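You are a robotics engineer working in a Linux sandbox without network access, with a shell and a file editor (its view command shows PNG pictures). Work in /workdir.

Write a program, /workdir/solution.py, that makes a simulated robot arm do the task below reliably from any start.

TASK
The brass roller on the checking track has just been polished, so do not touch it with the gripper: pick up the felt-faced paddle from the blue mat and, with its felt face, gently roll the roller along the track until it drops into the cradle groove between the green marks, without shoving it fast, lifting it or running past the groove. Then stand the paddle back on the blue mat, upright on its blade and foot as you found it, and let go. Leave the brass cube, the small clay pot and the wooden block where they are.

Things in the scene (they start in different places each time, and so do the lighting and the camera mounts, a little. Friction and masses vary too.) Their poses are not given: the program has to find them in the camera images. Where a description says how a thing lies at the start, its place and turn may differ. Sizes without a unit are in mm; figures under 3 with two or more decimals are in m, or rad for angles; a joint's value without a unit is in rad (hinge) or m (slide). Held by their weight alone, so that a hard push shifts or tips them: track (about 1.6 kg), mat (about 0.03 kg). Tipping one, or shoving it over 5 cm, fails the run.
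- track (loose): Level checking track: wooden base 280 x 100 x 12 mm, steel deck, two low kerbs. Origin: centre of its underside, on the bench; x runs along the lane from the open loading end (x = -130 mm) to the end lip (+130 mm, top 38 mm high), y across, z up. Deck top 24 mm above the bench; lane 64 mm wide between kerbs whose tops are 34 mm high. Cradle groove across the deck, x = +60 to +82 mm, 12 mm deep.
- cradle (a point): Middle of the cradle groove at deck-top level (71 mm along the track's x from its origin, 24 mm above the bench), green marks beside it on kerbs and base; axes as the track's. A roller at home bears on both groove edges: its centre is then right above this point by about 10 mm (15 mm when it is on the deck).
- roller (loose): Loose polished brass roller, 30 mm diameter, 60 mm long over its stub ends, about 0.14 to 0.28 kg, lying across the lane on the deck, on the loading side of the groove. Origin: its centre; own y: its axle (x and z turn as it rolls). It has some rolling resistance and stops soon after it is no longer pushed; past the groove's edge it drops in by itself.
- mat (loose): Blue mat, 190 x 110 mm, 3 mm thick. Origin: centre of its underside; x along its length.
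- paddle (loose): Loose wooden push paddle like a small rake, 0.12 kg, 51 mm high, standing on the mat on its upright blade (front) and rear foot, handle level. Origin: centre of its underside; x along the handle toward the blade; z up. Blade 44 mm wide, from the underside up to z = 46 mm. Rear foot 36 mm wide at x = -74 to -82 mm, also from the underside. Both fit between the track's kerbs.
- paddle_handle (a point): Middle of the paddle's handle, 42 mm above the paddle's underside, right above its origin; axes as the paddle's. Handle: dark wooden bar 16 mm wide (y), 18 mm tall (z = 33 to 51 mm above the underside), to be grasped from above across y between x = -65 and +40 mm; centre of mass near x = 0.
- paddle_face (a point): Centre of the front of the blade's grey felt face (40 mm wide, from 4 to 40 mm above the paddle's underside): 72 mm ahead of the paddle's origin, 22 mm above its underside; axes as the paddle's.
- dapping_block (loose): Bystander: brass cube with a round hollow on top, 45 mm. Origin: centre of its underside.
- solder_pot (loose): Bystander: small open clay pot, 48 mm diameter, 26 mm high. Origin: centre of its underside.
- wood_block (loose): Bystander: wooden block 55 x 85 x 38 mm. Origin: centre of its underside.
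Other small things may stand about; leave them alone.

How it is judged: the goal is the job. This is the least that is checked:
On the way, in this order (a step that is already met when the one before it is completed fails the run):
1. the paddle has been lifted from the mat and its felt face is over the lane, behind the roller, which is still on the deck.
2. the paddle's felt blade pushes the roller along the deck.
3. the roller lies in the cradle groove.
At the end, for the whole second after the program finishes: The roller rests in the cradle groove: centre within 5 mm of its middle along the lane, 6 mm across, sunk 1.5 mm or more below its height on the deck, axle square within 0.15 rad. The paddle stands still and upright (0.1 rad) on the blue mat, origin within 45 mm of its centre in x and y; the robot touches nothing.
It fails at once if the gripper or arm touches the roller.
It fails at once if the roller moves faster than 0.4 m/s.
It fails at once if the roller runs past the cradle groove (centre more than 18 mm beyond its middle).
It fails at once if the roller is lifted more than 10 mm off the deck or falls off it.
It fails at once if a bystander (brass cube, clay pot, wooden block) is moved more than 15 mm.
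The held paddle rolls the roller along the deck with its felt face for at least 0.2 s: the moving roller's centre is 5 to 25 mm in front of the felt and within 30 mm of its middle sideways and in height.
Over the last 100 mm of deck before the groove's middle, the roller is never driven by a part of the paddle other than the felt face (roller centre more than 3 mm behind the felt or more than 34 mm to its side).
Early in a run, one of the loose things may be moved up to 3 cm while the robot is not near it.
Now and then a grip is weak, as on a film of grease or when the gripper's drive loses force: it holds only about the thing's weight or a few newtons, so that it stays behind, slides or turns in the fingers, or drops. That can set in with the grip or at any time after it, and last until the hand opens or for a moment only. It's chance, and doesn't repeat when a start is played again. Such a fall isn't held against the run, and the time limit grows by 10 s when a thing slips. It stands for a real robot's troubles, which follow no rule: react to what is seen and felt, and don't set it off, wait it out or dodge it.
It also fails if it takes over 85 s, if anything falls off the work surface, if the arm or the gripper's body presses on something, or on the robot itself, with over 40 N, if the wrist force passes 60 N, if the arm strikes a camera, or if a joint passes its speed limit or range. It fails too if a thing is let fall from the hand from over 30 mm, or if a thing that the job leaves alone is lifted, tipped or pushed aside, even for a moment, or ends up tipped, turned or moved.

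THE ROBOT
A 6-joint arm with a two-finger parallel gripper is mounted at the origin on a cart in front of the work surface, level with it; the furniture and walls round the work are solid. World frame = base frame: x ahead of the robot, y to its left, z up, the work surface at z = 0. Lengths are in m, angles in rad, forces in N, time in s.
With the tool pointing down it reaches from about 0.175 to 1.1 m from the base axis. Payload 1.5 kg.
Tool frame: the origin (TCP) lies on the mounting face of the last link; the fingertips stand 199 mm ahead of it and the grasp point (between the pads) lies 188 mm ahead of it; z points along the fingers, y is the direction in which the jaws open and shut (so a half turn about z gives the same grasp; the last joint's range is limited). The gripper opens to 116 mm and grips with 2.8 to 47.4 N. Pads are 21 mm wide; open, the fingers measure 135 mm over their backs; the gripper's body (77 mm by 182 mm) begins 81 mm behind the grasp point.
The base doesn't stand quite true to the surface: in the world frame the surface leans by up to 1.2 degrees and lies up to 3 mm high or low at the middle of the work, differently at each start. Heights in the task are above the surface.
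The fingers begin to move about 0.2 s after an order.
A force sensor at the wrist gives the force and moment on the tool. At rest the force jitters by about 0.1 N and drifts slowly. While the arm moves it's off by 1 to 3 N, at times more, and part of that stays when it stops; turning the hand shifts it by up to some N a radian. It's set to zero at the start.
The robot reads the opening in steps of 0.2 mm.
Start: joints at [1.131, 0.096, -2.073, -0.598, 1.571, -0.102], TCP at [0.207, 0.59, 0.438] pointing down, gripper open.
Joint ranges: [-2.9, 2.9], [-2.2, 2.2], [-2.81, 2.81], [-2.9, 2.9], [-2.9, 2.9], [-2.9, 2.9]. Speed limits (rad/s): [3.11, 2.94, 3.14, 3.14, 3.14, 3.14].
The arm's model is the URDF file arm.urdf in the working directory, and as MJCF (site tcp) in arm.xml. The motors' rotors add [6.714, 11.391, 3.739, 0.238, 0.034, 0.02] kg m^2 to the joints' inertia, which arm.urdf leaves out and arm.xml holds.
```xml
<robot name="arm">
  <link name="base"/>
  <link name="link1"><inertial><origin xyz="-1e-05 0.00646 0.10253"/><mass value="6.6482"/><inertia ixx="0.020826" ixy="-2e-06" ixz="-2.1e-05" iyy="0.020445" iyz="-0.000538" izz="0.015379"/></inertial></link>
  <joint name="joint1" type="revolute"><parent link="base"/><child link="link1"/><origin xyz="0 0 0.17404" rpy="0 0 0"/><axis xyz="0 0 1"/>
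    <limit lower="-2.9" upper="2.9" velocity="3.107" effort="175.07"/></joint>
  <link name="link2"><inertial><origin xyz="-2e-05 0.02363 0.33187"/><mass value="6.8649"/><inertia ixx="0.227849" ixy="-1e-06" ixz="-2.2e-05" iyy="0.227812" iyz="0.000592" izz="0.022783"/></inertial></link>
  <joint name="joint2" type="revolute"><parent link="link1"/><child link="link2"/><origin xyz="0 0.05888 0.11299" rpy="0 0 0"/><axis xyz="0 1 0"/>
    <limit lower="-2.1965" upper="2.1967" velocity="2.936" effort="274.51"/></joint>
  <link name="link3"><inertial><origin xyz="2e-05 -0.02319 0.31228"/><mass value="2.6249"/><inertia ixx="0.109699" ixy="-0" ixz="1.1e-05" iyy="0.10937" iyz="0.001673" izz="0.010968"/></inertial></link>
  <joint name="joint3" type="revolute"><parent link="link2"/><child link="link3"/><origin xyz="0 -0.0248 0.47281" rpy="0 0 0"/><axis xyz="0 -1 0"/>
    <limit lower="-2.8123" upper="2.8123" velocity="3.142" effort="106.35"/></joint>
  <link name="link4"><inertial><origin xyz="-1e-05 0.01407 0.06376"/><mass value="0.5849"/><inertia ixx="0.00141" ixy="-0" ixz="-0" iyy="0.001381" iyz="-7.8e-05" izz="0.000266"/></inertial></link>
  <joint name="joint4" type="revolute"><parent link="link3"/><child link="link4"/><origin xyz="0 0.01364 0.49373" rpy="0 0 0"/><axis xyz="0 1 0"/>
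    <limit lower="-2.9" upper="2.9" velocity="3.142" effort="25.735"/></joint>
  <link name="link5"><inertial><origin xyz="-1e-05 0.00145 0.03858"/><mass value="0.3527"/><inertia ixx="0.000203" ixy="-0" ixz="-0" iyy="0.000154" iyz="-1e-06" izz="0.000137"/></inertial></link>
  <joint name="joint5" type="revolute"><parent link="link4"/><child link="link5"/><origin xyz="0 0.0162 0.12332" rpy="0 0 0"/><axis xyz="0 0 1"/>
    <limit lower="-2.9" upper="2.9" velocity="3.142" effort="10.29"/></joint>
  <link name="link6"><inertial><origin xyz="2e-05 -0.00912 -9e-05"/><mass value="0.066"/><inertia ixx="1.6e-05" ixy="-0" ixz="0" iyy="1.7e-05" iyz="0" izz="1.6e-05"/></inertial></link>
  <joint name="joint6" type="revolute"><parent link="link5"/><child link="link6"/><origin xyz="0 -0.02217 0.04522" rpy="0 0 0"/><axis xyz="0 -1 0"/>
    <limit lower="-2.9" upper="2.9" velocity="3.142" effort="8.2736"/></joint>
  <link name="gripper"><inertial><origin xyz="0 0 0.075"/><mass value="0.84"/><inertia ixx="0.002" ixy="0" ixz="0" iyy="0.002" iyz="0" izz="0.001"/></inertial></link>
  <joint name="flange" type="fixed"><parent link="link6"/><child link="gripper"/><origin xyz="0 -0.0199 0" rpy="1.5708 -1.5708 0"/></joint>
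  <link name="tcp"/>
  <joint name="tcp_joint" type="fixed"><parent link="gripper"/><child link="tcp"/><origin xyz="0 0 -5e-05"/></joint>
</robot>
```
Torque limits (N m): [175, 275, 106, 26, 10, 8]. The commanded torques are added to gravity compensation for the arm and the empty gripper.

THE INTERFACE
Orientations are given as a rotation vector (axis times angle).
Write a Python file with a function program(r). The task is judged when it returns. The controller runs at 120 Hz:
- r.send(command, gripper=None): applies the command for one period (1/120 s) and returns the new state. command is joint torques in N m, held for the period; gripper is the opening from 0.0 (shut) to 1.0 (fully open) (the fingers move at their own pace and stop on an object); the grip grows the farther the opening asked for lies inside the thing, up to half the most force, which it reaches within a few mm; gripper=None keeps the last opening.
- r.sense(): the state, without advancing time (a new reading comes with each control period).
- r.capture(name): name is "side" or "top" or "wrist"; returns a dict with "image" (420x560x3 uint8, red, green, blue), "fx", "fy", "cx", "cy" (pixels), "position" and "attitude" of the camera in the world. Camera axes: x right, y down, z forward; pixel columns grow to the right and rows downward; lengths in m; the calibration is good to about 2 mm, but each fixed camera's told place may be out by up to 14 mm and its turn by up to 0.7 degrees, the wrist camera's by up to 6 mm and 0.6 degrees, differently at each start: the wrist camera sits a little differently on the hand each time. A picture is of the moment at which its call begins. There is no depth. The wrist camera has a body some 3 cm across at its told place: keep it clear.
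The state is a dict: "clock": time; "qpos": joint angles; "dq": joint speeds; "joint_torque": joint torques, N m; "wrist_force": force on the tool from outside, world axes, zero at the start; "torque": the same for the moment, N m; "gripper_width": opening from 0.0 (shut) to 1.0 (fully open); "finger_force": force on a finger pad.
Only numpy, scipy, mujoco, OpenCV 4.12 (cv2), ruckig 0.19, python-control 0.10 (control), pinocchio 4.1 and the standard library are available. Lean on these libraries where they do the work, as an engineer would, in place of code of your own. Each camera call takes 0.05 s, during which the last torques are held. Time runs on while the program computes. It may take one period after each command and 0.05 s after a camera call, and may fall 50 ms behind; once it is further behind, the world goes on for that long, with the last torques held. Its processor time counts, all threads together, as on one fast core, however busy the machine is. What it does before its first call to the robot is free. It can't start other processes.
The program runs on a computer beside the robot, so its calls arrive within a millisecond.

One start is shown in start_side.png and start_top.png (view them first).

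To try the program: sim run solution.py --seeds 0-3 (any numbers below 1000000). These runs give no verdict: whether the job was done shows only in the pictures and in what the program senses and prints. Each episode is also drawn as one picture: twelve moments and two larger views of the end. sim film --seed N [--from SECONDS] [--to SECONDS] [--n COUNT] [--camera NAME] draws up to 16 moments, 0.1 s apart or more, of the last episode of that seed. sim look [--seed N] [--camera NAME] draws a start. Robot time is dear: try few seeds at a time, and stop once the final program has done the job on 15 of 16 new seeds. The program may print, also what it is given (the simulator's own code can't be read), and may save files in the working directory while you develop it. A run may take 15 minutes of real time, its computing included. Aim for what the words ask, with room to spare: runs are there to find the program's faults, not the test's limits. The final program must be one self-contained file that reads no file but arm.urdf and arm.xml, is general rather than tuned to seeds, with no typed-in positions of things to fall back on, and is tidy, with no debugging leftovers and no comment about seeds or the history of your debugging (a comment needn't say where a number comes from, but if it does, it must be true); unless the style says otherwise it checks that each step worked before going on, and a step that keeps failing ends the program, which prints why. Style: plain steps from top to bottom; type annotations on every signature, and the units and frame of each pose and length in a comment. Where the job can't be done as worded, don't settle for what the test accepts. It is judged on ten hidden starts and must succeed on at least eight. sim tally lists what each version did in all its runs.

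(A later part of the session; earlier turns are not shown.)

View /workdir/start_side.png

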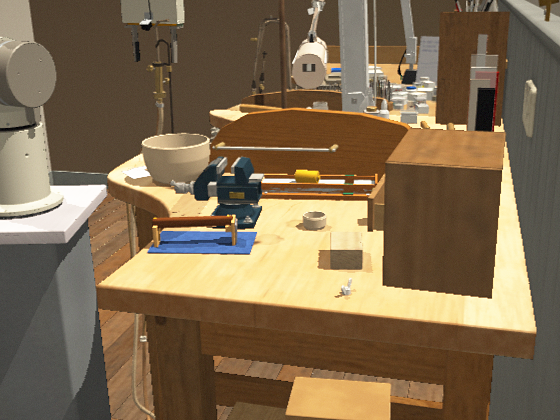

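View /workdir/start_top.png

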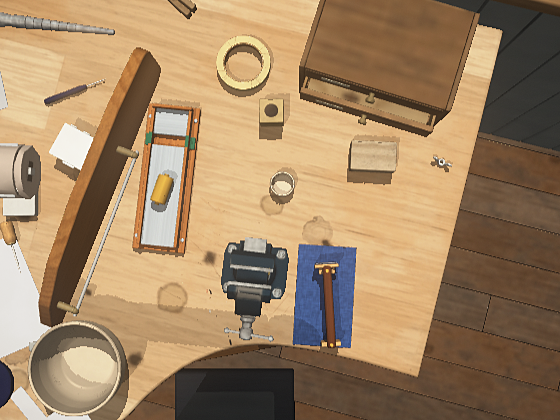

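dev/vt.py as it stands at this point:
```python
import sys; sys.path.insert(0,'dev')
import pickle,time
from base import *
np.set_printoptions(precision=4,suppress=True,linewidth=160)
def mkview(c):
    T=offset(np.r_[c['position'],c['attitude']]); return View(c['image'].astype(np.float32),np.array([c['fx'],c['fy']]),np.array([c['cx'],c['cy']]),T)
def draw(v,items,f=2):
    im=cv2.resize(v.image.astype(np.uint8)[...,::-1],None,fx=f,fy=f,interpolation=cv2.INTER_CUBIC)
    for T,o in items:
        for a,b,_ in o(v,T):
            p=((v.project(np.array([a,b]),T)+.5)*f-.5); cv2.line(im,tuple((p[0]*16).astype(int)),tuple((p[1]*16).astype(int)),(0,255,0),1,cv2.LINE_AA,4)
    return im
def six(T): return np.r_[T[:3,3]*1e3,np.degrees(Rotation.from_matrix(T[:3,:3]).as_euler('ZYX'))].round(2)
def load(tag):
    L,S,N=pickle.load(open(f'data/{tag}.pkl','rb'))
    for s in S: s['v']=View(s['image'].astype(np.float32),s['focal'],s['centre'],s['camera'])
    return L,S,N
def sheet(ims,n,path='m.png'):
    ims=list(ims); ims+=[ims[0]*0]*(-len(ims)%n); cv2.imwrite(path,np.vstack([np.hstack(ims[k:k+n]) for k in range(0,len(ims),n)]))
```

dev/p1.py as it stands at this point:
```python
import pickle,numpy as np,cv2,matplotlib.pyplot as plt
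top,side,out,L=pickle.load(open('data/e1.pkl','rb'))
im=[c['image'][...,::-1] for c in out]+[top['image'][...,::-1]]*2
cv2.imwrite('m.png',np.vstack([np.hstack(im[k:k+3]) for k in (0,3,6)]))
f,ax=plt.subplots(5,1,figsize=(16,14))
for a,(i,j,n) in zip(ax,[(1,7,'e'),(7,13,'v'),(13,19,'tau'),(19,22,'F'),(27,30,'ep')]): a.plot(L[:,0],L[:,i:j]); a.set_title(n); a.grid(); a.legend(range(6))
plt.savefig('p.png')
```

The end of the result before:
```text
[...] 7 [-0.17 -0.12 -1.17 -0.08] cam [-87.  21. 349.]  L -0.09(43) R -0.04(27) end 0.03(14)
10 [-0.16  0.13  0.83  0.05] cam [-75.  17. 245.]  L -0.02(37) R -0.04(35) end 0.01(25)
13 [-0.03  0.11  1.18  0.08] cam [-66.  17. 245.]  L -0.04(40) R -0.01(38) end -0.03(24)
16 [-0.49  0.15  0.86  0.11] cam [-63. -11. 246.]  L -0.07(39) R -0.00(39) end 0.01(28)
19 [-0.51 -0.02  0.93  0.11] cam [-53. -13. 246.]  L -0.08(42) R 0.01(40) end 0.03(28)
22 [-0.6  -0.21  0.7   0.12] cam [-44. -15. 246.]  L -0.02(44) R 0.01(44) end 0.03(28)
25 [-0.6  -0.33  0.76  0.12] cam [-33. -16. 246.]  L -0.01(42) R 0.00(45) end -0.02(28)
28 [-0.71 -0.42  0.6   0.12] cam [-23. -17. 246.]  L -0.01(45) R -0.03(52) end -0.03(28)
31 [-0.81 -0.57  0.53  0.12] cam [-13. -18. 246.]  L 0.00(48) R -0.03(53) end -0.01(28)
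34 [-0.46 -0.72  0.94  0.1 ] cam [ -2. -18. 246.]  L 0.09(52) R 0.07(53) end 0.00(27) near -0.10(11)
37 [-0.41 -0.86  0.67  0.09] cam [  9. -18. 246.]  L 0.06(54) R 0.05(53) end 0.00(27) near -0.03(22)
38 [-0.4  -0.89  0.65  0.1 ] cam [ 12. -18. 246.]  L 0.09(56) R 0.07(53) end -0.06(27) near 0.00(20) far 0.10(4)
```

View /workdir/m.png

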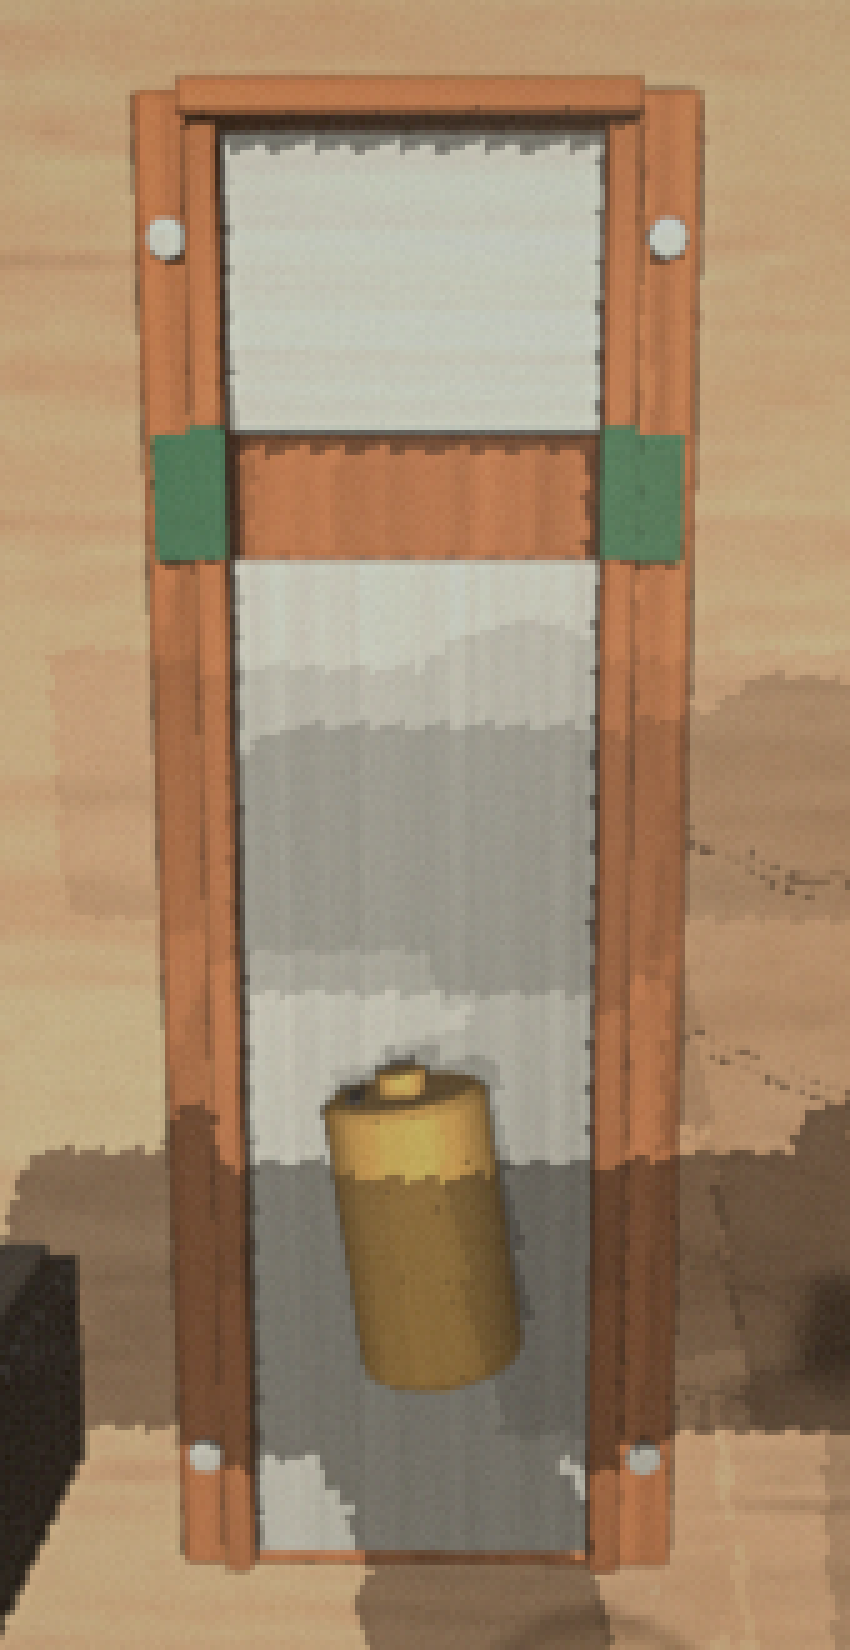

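```bash
cd /workdir; cat > dev/t15.py <<'E'
from vt import *
for tag in ('e3','e2'):
  L,S,N=load(tag); T=N['track']; V=[s['v'] for s in S]
  m,T0,M,miss=calibrate(V[1],V[2:5])
  for v in V[1:5]: v.camera=v.camera@m
  def ob(k,o,F): F=fit_pose(V[k],F,o,[.01,.01,.01,.003,.003,.03],(8,4,2))[0]; return V[k],match_edges(V[k],F,o,3),o is mat_outline
  mats=[ob(k,mat_outline,M) for k in (2,3,4)]; ks=[k for k in range(7,len(S)) if S[k]['name']=='wrist']
  def run(obs,sw):
    sc=np.array([.005]*3+[.01]*3+[.005,.02,.02]+[.02,.02,.03]*2+[sw,sw*.3,sw*.3])
    def fr(t):
      t=t*sc; B=pose(.5,-.1,t[6],0,t[7],t[8])@pose(-.5,.1); return offset(t[:6]),B@T@pose(t[9],t[10],0,t[11]),B@M@pose(t[12],t[13],0,t[14]),t[15:]
    def g(t):
      mm,TT,MM,s=fr(t); o=[]
      for v,f,im in obs:
        e=f.errors(View(v.image,v.focal,v.centre,v.camera@mm),MM if im else TT); o.append(e-(s[1] if im else np.where(abs(f.points[:,1])>.03,s[0],s[2])))
      return np.concatenate(o+[.3*t])
    t=least_squares(g,np.zeros(18),loss='soft_l1').x; b=least_squares(g,t,loss='cauchy',f_scale=.5)
    mm,TT,MM,s=fr(b.x); print(len(obs),six(m@mm),'dT',six(inverse(T)@TT),'dM',six(inverse(M)@MM)[2],'rel %.2f'%(six(inverse(T)@TT)[2]-six(inverse(M)@MM)[2]),s)
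  one=[ob(1,track_outline,T)]
  run(one+mats,1e-6);run(one+mats,1);run(one+[ob(ks[0],track_outline,T)]+mats,1);run(one+[ob(k,track_outline,T) for k in ks[:3]]+mats,1);run(one+[ob(k,track_outline,T) for k in ks[::2]]+mats+[ob(k,mat_outline,M) for k in (5,6)],1)
E
python dev/t15.py
```

```text
4 [ 0.26 -2.2   4.26 -0.47 -0.05  0.37] dT [0.72 1.7  1.19 0.63 0.1  0.52] dM -2.05 rel 3.24 [ 0.  0. -0.]
4 [-0.08 -2.14  6.   -0.83 -0.02  0.47] dT [ 1.22  2.13  2.19  0.96 -0.03  0.88] dM -3.38 rel 5.57 [ 0.5257 -0.0937  0.4778]
5 [ 0.78 -2.8   5.11 -0.15 -0.17  0.31] dT [1.09 1.8  3.05 0.26 0.08 0.84] dM -2.25 rel 5.30 [ 0.5206 -0.1491  0.4296]
7 [ 1.04 -3.53  3.13 -0.11 -0.1   0.07] dT [0.64 1.07 4.79 0.22 0.19 0.8 ] dM -0.23 rel 5.02 [ 0.5334 -0.146   0.291 ]
22 [ 1.5  -3.12  2.09 -0.12 -0.14  0.09] dT [0.17 0.8  5.52 0.22 0.2  0.79] dM 0.54 rel 4.98 [ 0.444  -0.0654  0.853 ]
4 [-2.17  2.12  0.5  -0.84  0.66  0.24] dT [-0.22 -1.7  -0.28  0.41 -0.04 -0.01] dM -0.24 rel -0.04 [ 0. -0.  0.]
4 [-1.75  1.78  2.87 -0.44  0.49  0.29] dT [ 0.16 -1.22 -0.98 -0.02 -0.16  0.08] dM -1.43 rel 0.45 [ 0.2778 -0.2855  0.3981]
5 [-1.    0.87  1.45  0.16  0.39  0.06] dT [-0.11 -1.59  0.39 -0.65 -0.    0.03] dM 0.19 rel 0.20 [ 0.2981 -0.3205  0.3297]
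7 [-0.64  0.8   1.83  0.13  0.32  0.07] dT [-0.07 -1.48 -0.02 -0.65 -0.01  0.04] dM -0.25 rel 0.23 [ 0.2993 -0.313   0.3124]
22 [-0.96  0.15  3.31  0.06  0.25  0.09] dT [ 0.33 -0.68 -1.94 -0.59  0.09  0.11] dM -2.59 rel 0.65 [ 0.2306 -0.1936  0.2365]
```

```bash
cd /workdir; cat > dev/t16.py <<'E'
from vt import *
L,S,N=load('e3'); T=N['track']; V=[s['v'] for s in S]
T=T@pose(.0001,.0008,.005,np.radians(.1),0,np.radians(.5))
for k in (-12,-6,-5,-4,-3,-2,-1):
    v=V[k]; x,y,t=spot_roller(v,T); R,s=fit_pose(v,T@pose(x,y,.037,t),roller_outline,[.003,.003,.01,0,.3,.1],(6,3,2)); print(k,np.round([x*1e3,y*1e3,np.degrees(t)],1),six(inverse(T)@R),s)
cv2.imwrite('m.png',np.hstack([cv2.resize(V[k].image.astype(np.uint8)[10:170,230:420,::-1],None,fx=4,fy=4,interpolation=cv2.INTER_CUBIC) for k in (-3,-2,-1)]))
E
python dev/t16.py
cat > dev/t17.py <<'E'
from vt import *
rows=[]
for s in range(80):
    im=cv2.imread(f'looks/{s}.png'); v=View(im[...,::-1].astype(np.float32),0,0,0); w,r,y=(v.contrast(c) for c in (WARM,RED,YELLOW))
    g=cv2.GaussianBlur(cv2.cvtColor(im,cv2.COLOR_BGR2GRAY),(0,0),1)
    C=cv2.HoughCircles(g,cv2.HOUGH_GRADIENT_ALT,1.5,30,param1=100,param2=.6,minRadius=41,maxRadius=54)
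    lum=v.image.sum(2)
    board=(r>np.median(r)+.08)&(w>np.median(w)+.2)
    teal=(r<np.median(r)-.3)&(lum<330)&(y>np.median(y)-.15)&(w<np.median(w)-.55)
    grey=w<np.median(w)-.3
    o=im//2; o[grey]=(200,200,200); o[board]=(0,0,255); o[teal]=(255,255,0)
    if C is not None:
        for c in C[0]: cv2.circle(o,(int(c[0]),int(c[1])),int(c[2]),(0,255,0),2)
    print(s,None if C is None else C[0].round().tolist(),end='; ')
    rows.append(o[30:,:400])
sheet([cv2.resize(rows[k],None,fx=.7,fy=.7) for k in list(range(27))+[71]],7,'p.png')
E
python dev/t17.py
```

View /workdir/m.png

View /workdir/p.png

```text
-12 [-9.  -4.5 77.4] [-9.26 -4.65 37.96 77.68  1.79  0.01] 0.8651685393258427
-6 [34.5 -6.4 88.4] [34.03 -6.45 36.03 88.65  0.94  0.  ] 0.898876404494382
-5 [45.  -6.4 89.2] [44.72 -6.42 37.39 89.13 -1.    0.  ] 0.9213483146067416
-4 [55.3 -6.5 89.7] [54.88 -6.05 36.51 89.56 -2.01  0.  ] 0.8539325842696628
-3 [70.3 -3.8 85.8] [70.35 -4.75 36.13 86.65  5.85  0.04] 0.8111111111111111
-2 [73.4 -2.  94.4] [73.02 -2.63 33.84 95.88  8.05  0.11] 0.9047619047619048
-1 [72.8 -2.5 95.6] [73.14 -2.75 33.52 94.75  6.57 -0.05] 0.8533333333333334
0 [[66.0, 381.0, 46.0], [268.0, 80.0, 44.0]]; 1 [[58.0, 372.0, 47.0]]; 2 [[68.0, 375.0, 46.0]]; 3 [[69.0, 374.0, 45.0], [402.0, 240.0, 48.0], [225.0, 54.0, 47.0], [92.0, 285.0, 47.0]]; 4 [[58.0, 396.0, 47.0], [210.0, 242.0, 48.0], [176.0, 132.0, 46.0]]; 5 [[66.0, 378.0, 46.0], [213.0, 60.0, 48.0], [393.0, 212.0, 50.0]]; 6 [[57.0, 364.0, 46.0], [388.0, 262.0, 47.0]]; 7 [[50.0, 375.0, 46.0], [244.0, 63.0, 47.0]]; 8 [[62.0, 386.0, 46.0], [216.0, 58.0, 47.0]]; 9 [[70.0, 369.0, 47.0], [270.0, 63.0, 48.0]]; 10 [[57.0, 376.0, 46.0], [243.0, 84.0, 48.0], [218.0, 268.0, 50.0], [387.0, 86.0, 48.0], [154.0, 93.0, 47.0]]; 11 [[58.0, 387.0, 47.0], [417.0, 204.0, 47.0], [226.0, 58.0, 46.0]]; 12 [[56.0, 368.0, 45.0], [228.0, 56.0, 47.0]]; 13 [[68.0, 370.0, 46.0], [249.0, 224.0, 48.0], [240.0, 270.0, 47.0], [122.0, 298.0, 46.0]]; 14 [[64.0, 392.0,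 47.0], [225.0, 266.0, 48.0]]; 15 [[68.0, 374.0, 46.0], [226.0, 230.0, 47.0], [254.0, 81.0, 48.0], [220.0, 52.0, 47.0]]; 16 [[69.0, 370.0, 46.0]]; 17 [[64.0, 374.0, 46.0], [222.0, 222.0, 47.0], [254.0, 74.0, 47.0]]; 18 [[70.0, 375.0, 45.0], [153.0, 232.0, 47.0]]; 19 [[64.0, 380.0, 46.0]]; 20 [[60.0, 381.0, 47.0], [237.0, 80.0, 48.0], [201.0, 68.0, 47.0], [258.0, 274.0, 48.0]]; 21 [[52.0, 378.0, 46.0], [255.0, 76.0, 47.0], [224.0, 63.0, 47.0]]; 22 [[64.0, 381.0, 47.0], [264.0, 81.0, 47.0]]; 23 [[48.0, 364.0, 46.0], [246.0, 78.0, 47.0], [117.0, 264.0, 47.0], [218.0, 45.0, 47.0]]; 24 [[68.0, 369.0, 47.0], [93.0, 279.0, 47.0]]; 25 [[52.0, 366.0, 46.0], [249.0, 68.0, 47.0], [226.0, 170.0, 47.0], [388.0, 254.0, 46.0]]; 26 [[60.0, 380.0, 47.0], [252.0, 88.0, 48.0]]; 27 [[52.0, 362.0, 46.0], [252.0, 60.0, 47.0]]; 28 [[51.0, 381.0, 47.0], [244.0, 74.0, 48.0], [148.0, 98.0, 48.0]]; 29 [[64.0, 384.0, 47.0]]; 30 [[66.0, 363.0, 47.0], [258.0, 66.0, 47.0], [28.0, 184.0, 48.0]]; 31 [[57.0, 372.0, 47.0], [246.0, 166.0, 48.0], [213.0, 54.0, 47.0]]; 32 [[62.0, 375.0, 47.0]]; 33 [[72.0, 387.0, 47.0]]; 34 [[66.0, 374.0, 47.0]]; 35 [[234.0, 171.0, 47.0], [58.0, 378.0, 48.0], [224.0, 52.0, 47.0]]; 36 [[70.0, 384.0, 46.0]]; 37 [[63.0, 380.0, 47.0], [264.0, 87.0, 48.0]]; 38 [[63.0, 384.0, 47.0], [249.0, 184.0, 47.0], [264.0, 78.0, 47.0], [232.0, 60.0, 46.0]]; 39 [[74.0, 369.0, 46.0]]; 40 [[64.0, 375.0, 46.0], [153.0, 237.0, 48.0]]; 41 [[60.0, 386.0, 46.0], [226.0, 63.0, 47.0]]; 42 [[52.0, 380.0, 47.0]]; 43 [[68.0, 376.0, 46.0], [213.0, 410.0, 49.0], [214.0, 51.0, 46.0]]; 44 [[70.0, 376.0, 47.0], [255.0, 78.0, 47.0], [104.0, 272.0, 47.0], [220.0, 58.0, 49.0], [242.0, 168.0, 47.0]]; 45 [[58.0, 386.0, 46.0], [144.0, 231.0, 47.0], [393.0, 262.0, 47.0], [213.0, 56.0, 48.0]]; 46 [[70.0, 372.0, 47.0], [219.0, 48.0, 47.0], [216.0, 410.0, 48.0]]; 47 [[70.0, 380.0, 46.0], [214.0, 242.0, 48.0]]; 48 [[69.0, 387.0, 46.0], [226.0, 172.0, 47.0], [230.0, 309.0, 48.0]]; 49 [[63.0, 374.0, 47.0], [255.0, 172.0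, 48.0], [232.0, 60.0, 47.0]]; 50 [[63.0, 375.0, 45.0], [255.0, 87.0, 47.0]]; 51 [[45.0, 368.0, 46.0], [249.0, 68.0, 47.0]]; 52 [[60.0, 380.0, 47.0]]; 53 [[70.0, 368.0, 46.0]]; 54 [[62.0, 375.0, 47.0], [132.0, 270.0, 47.0], [225.0, 57.0, 47.0], [297.0, 328.0, 48.0]]; 55 [[52.0, 382.0, 47.0], [242.0, 81.0, 47.0]]; 56 [[62.0, 382.0, 47.0], [114.0, 334.0, 46.0]]; 57 [[72.0, 384.0, 47.0]]; 58 [[50.0, 372.0, 46.0]]; 59 [[57.0, 388.0, 47.0], [390.0, 218.0, 49.0]]; 60 [[64.0, 372.0, 47.0], [132.0, 189.0, 47.0]]; 61 [[72.0, 374.0, 47.0], [392.0, 174.0, 50.0]]; 62 [[60.0, 384.0, 47.0], [394.0, 165.0, 47.0], [225.0, 63.0, 47.0]]; 63 [[70.0, 376.0, 47.0], [256.0, 176.0, 47.0], [234.0, 57.0, 47.0]]; 64 [[70.0, 387.0, 47.0], [222.0, 72.0, 47.0], [267.0, 82.0, 48.0]]; 65 [[60.0, 380.0, 47.0], [378.0, 314.0, 48.0]]; 66 [[68.0, 376.0, 46.0], [219.0, 57.0, 47.0]]; 67 [[75.0, 372.0, 46.0], [260.0, 82.0, 47.0], [300.0, 182.0, 48.0]]; 68 [[256.0, 87.0, 47.0], [56.0, 381.0, 46.0], [236.0, 178.0, 48.0], [219.0, 69.0, 48.0], [338.0, 164.0, 47.0]]; 69 [[240.0, 177.0, 48.0], [58.0, 381.0, 46.0]]; 70 [[44.0, 372.0, 47.0]]; 71 [[62.0, 363.0, 46.0]]; 72 [[52.0, 374.0, 47.0], [250.0, 80.0, 48.0]]; 73 [[48.0, 380.0, 46.0], [216.0, 58.0, 47.0]]; 74 [[63.0, 378.0, 47.0], [252.0, 177.0, 48.0], [404.0, 252.0, 47.0], [393.0, 212.0, 48.0], [370.0, 345.0, 50.0]]; 75 [[57.0, 382.0, 46.0], [213.0, 68.0, 47.0]]; 76 [[66.0, 366.0, 47.0], [249.0, 164.0, 48.0], [254.0, 68.0, 47.0]]; 77 [[63.0, 366.0, 46.0], [244.0, 75.0, 47.0], [242.0, 225.0, 47.0]]; 78 [[62.0, 378.0, 46.0], [250.0, 88.0, 47.0], [236.0, 214.0, 48.0], [204.0, 411.0, 48.0]]; 79 [[46.0, 384.0, 46.0], [213.0, 60.0, 47.0], [198.0, 240.0, 48.0]];
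```

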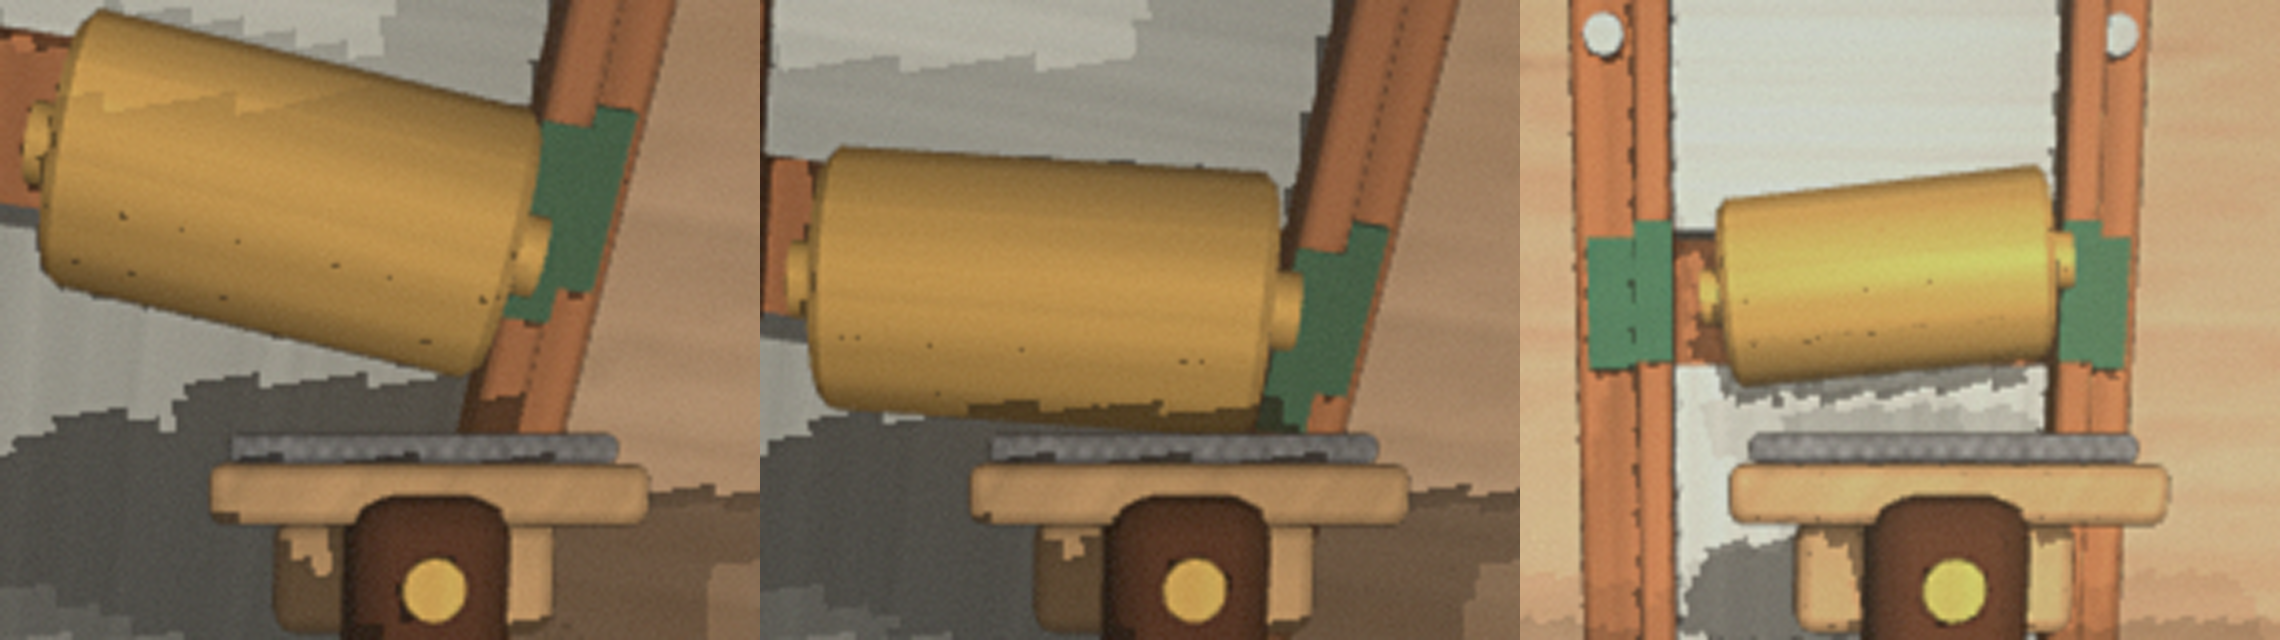

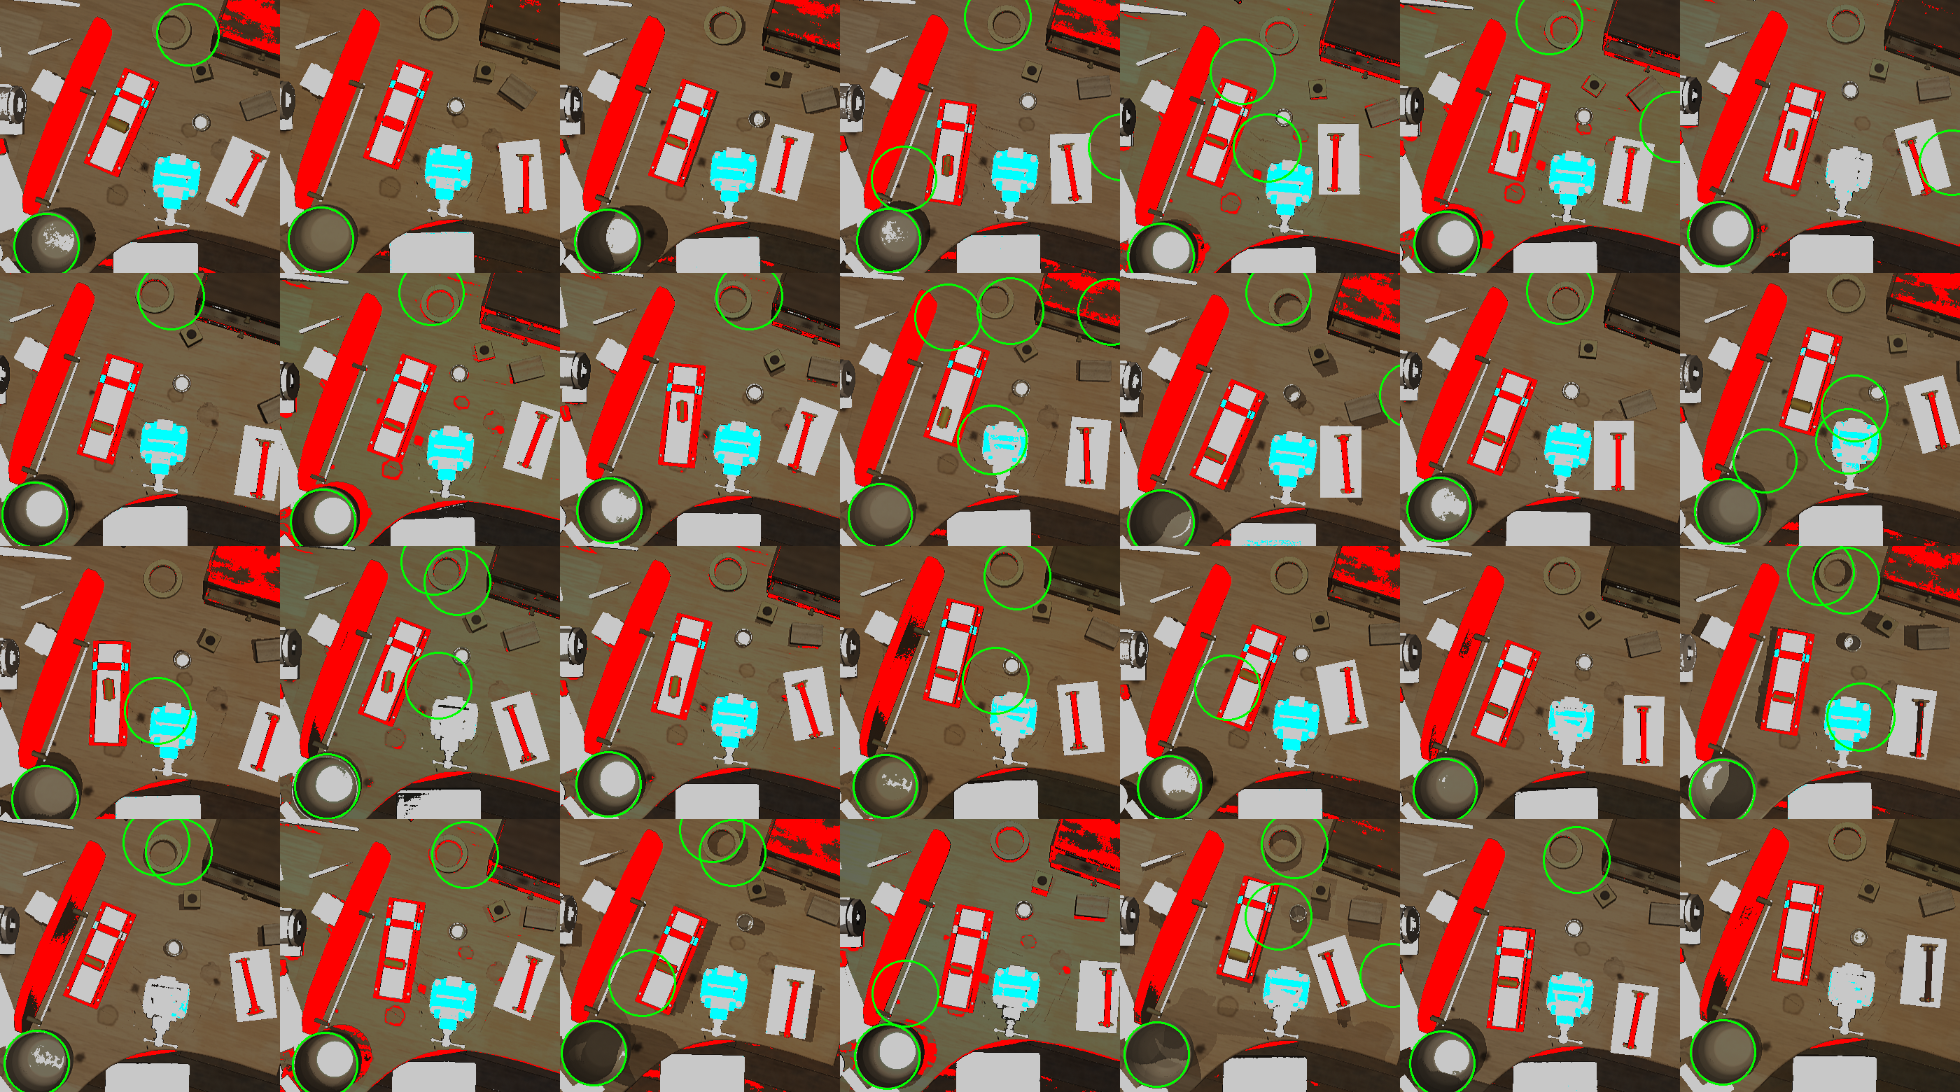

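```bash
cd /workdir; cat > dev/t18.py <<'E'
from vt import *
import matplotlib.pyplot as plt
top,side,out,L=pickle.load(open('data/e1.pkl','rb'))
Vs=[mkview(out[k]) for k in (0,4,5)]
T=pose(.5,-.125,-.0035)
f,ax=plt.subplots(2,4,figsize=(22,11))
for a,z in zip(ax[0],(.105,.112,.119,.126)):
    X,Y=np.meshgrid(np.arange(-90,70,.25)/1e3,np.arange(-70,70,.25)/1e3,indexing='ij')
    im=[v.sample(v.project(np.dstack([X,Y,X*0+z]),T)).mean(2) for v in Vs]
    a.imshow(((np.dstack(im)/255)**.6).clip(0,1),origin='lower',extent=[-70,70,-90,70]); a.invert_xaxis(); a.set_title(z)
L,S,N=load('e3a'); V=[s['v'] for s in S]; m,T,M,miss=calibrate(V[3],V[4:7]); V[1].camera=V[1].camera@m; T=T@pose(z=.005)
V[0].camera=T@inverse(spot_track(V[0]))@V[0].camera
for a,z in zip(ax[1],(.075,.085,.095,.105)):
    X,Y=np.meshgrid(np.arange(-450,-220,.5)/1e3,np.arange(-30,200,.5)/1e3,indexing='ij')
    im=[v.sample(v.project(np.dstack([X,Y,X*0+z]),T)).mean(2) for v in (V[0],V[1],V[1])]
    a.imshow(((np.dstack(im)/255)**.8).clip(0,1),origin='lower'); a.invert_xaxis(); a.set_title(z)
plt.tight_layout();plt.savefig('p.png',dpi=90)
def held_outline(view,frame):
    e=paddle_outline(view,frame)
    turns = np.linspace(0, 2 * np.pi, 12, endpoint=False)
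    section = [(0.0042 * (np.cos(turn) + np.sign(np.cos(turn + 0.1))),0.042 + 0.004 * np.sin(turn) + 0.005 * np.sign(np.sin(turn + 0.1))) for turn in turns]
    bar = np.array([(x, y, z) for x in (0.012, 0.062) for y, z in section])
    return [q for q in silhouette(view, frame, bar, RED) if q[0][0] != q[1][0]]+[q for q in e if q[0][0]>.052]
for tag in ('e2','e3'):
    L,S,N=load(tag); G=inverse(N['F'])@pose(-FACE)
    for lee in ([.005,0,.005,0,0,0],[.005,0,.005,0,.05,0]):
        R=[]
        for s in S[6:]:
            if s['name']=='top': continue
            P,sh=fit_pose(s['v'],s['hand']@G@pose(.06,0,.046),lambda v,f:[(np.array(a)-[.06,0,.046],np.array(b)-[.06,0,.046],w) for a,b,w in held_outline(v,f@pose(-.06,0,-.046))],lee,(6,3,2)); R.append(np.r_[six(inverse(s['hand']@G@pose(.06,0,.046))@P)[[0,2,4]],sh])
        R=np.array(R); print(tag,R[0],'\n  mean',R.mean(0),'min',R.min(0),'max',R.max(0)); print(R[:,1].round(1))
E
python dev/t18.py
```

View /workdir/p.png

```text
e2 [ 0.03  -1.21   0.     0.902] 
  mean [-0.1839 -1.0397  0.      0.8497] min [-0.22   -1.21    0.      0.7353] max [ 0.03   -0.95    0.      0.9412]
[-1.2 -1.1 -1.1 -1.1 -1.2 -1.1 -1.1 -1.  -1.1 -1.  -1.  -1.  -1.  -1.  -1.  -1.  -1.1 -1.1 -1.  -1.  -1.  -1.  -1.  -1.  -1.  -1.  -1.  -1.  -1.1 -1.  -1.
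 -1.  -1. ]
e2 [-0.     -1.15   -0.18    0.9216] 
  mean [-0.1806 -1.0597  0.063   0.8535] min [-0.21   -1.17   -0.18    0.7353] max [-0.     -0.96    0.26    0.9412]
[-1.2 -1.2 -1.1 -1.1 -1.2 -1.1 -1.1 -1.  -1.2 -1.  -1.  -1.  -1.  -1.  -1.  -1.  -1.2 -1.1 -1.  -1.1 -1.  -1.  -1.1 -1.1 -1.  -1.  -1.  -1.1 -1.1 -1.1 -1.1
 -1.  -1. ]
e3 [ 0.     -1.38    0.      0.9118] 
  mean [ 0.0315 -0.9255  0.      0.7822] min [ 0.     -1.42    0.      0.6373] max [ 0.09   -0.33    0.      0.9314]
[-1.4 -0.8 -1.1 -0.8 -0.7 -1.1 -0.8 -0.7 -0.6 -0.7 -0.7 -0.4 -0.3 -0.3 -0.3 -1.  -0.9 -0.9 -0.9 -1.  -1.3 -1.3 -1.2 -1.2 -1.2 -1.  -1.2 -1.1 -1.1 -1.1 -0.9
 -1.1 -1.4]
e3 [ 0.     -1.16   -0.55    0.9118] 
  mean [ 0.0397 -0.7182 -0.6097  0.7748] min [ 0.     -1.17   -1.81    0.6569] max [ 0.09   -0.27    0.36    0.9118]
[-1.2 -0.9 -1.  -0.7 -0.4 -0.7 -0.5 -0.3 -0.3 -0.5 -0.5 -0.4 -0.3 -0.4 -0.4 -0.9 -1.  -0.7 -0.6 -0.6 -0.7 -1.1 -1.  -0.9 -0.7 -0.8 -0.9 -0.8 -0.8 -0.9 -0.7
 -0.9 -1.2]
```

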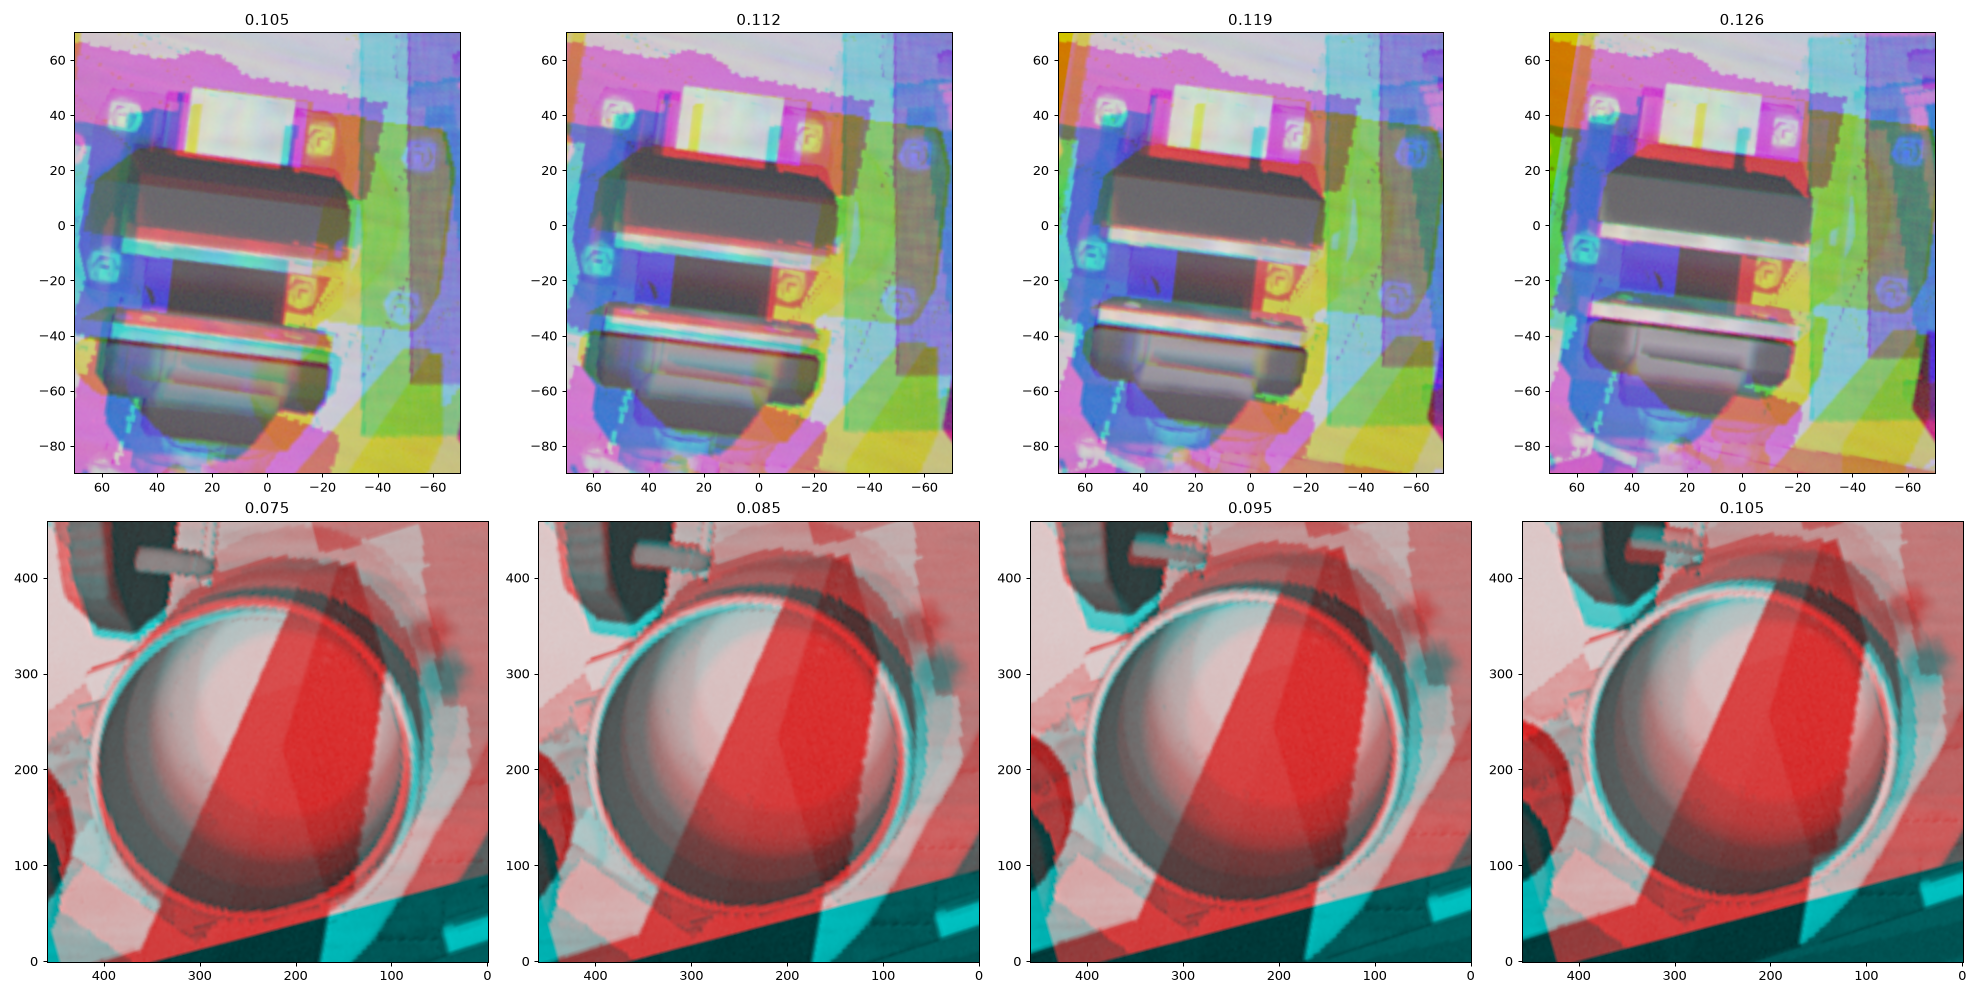

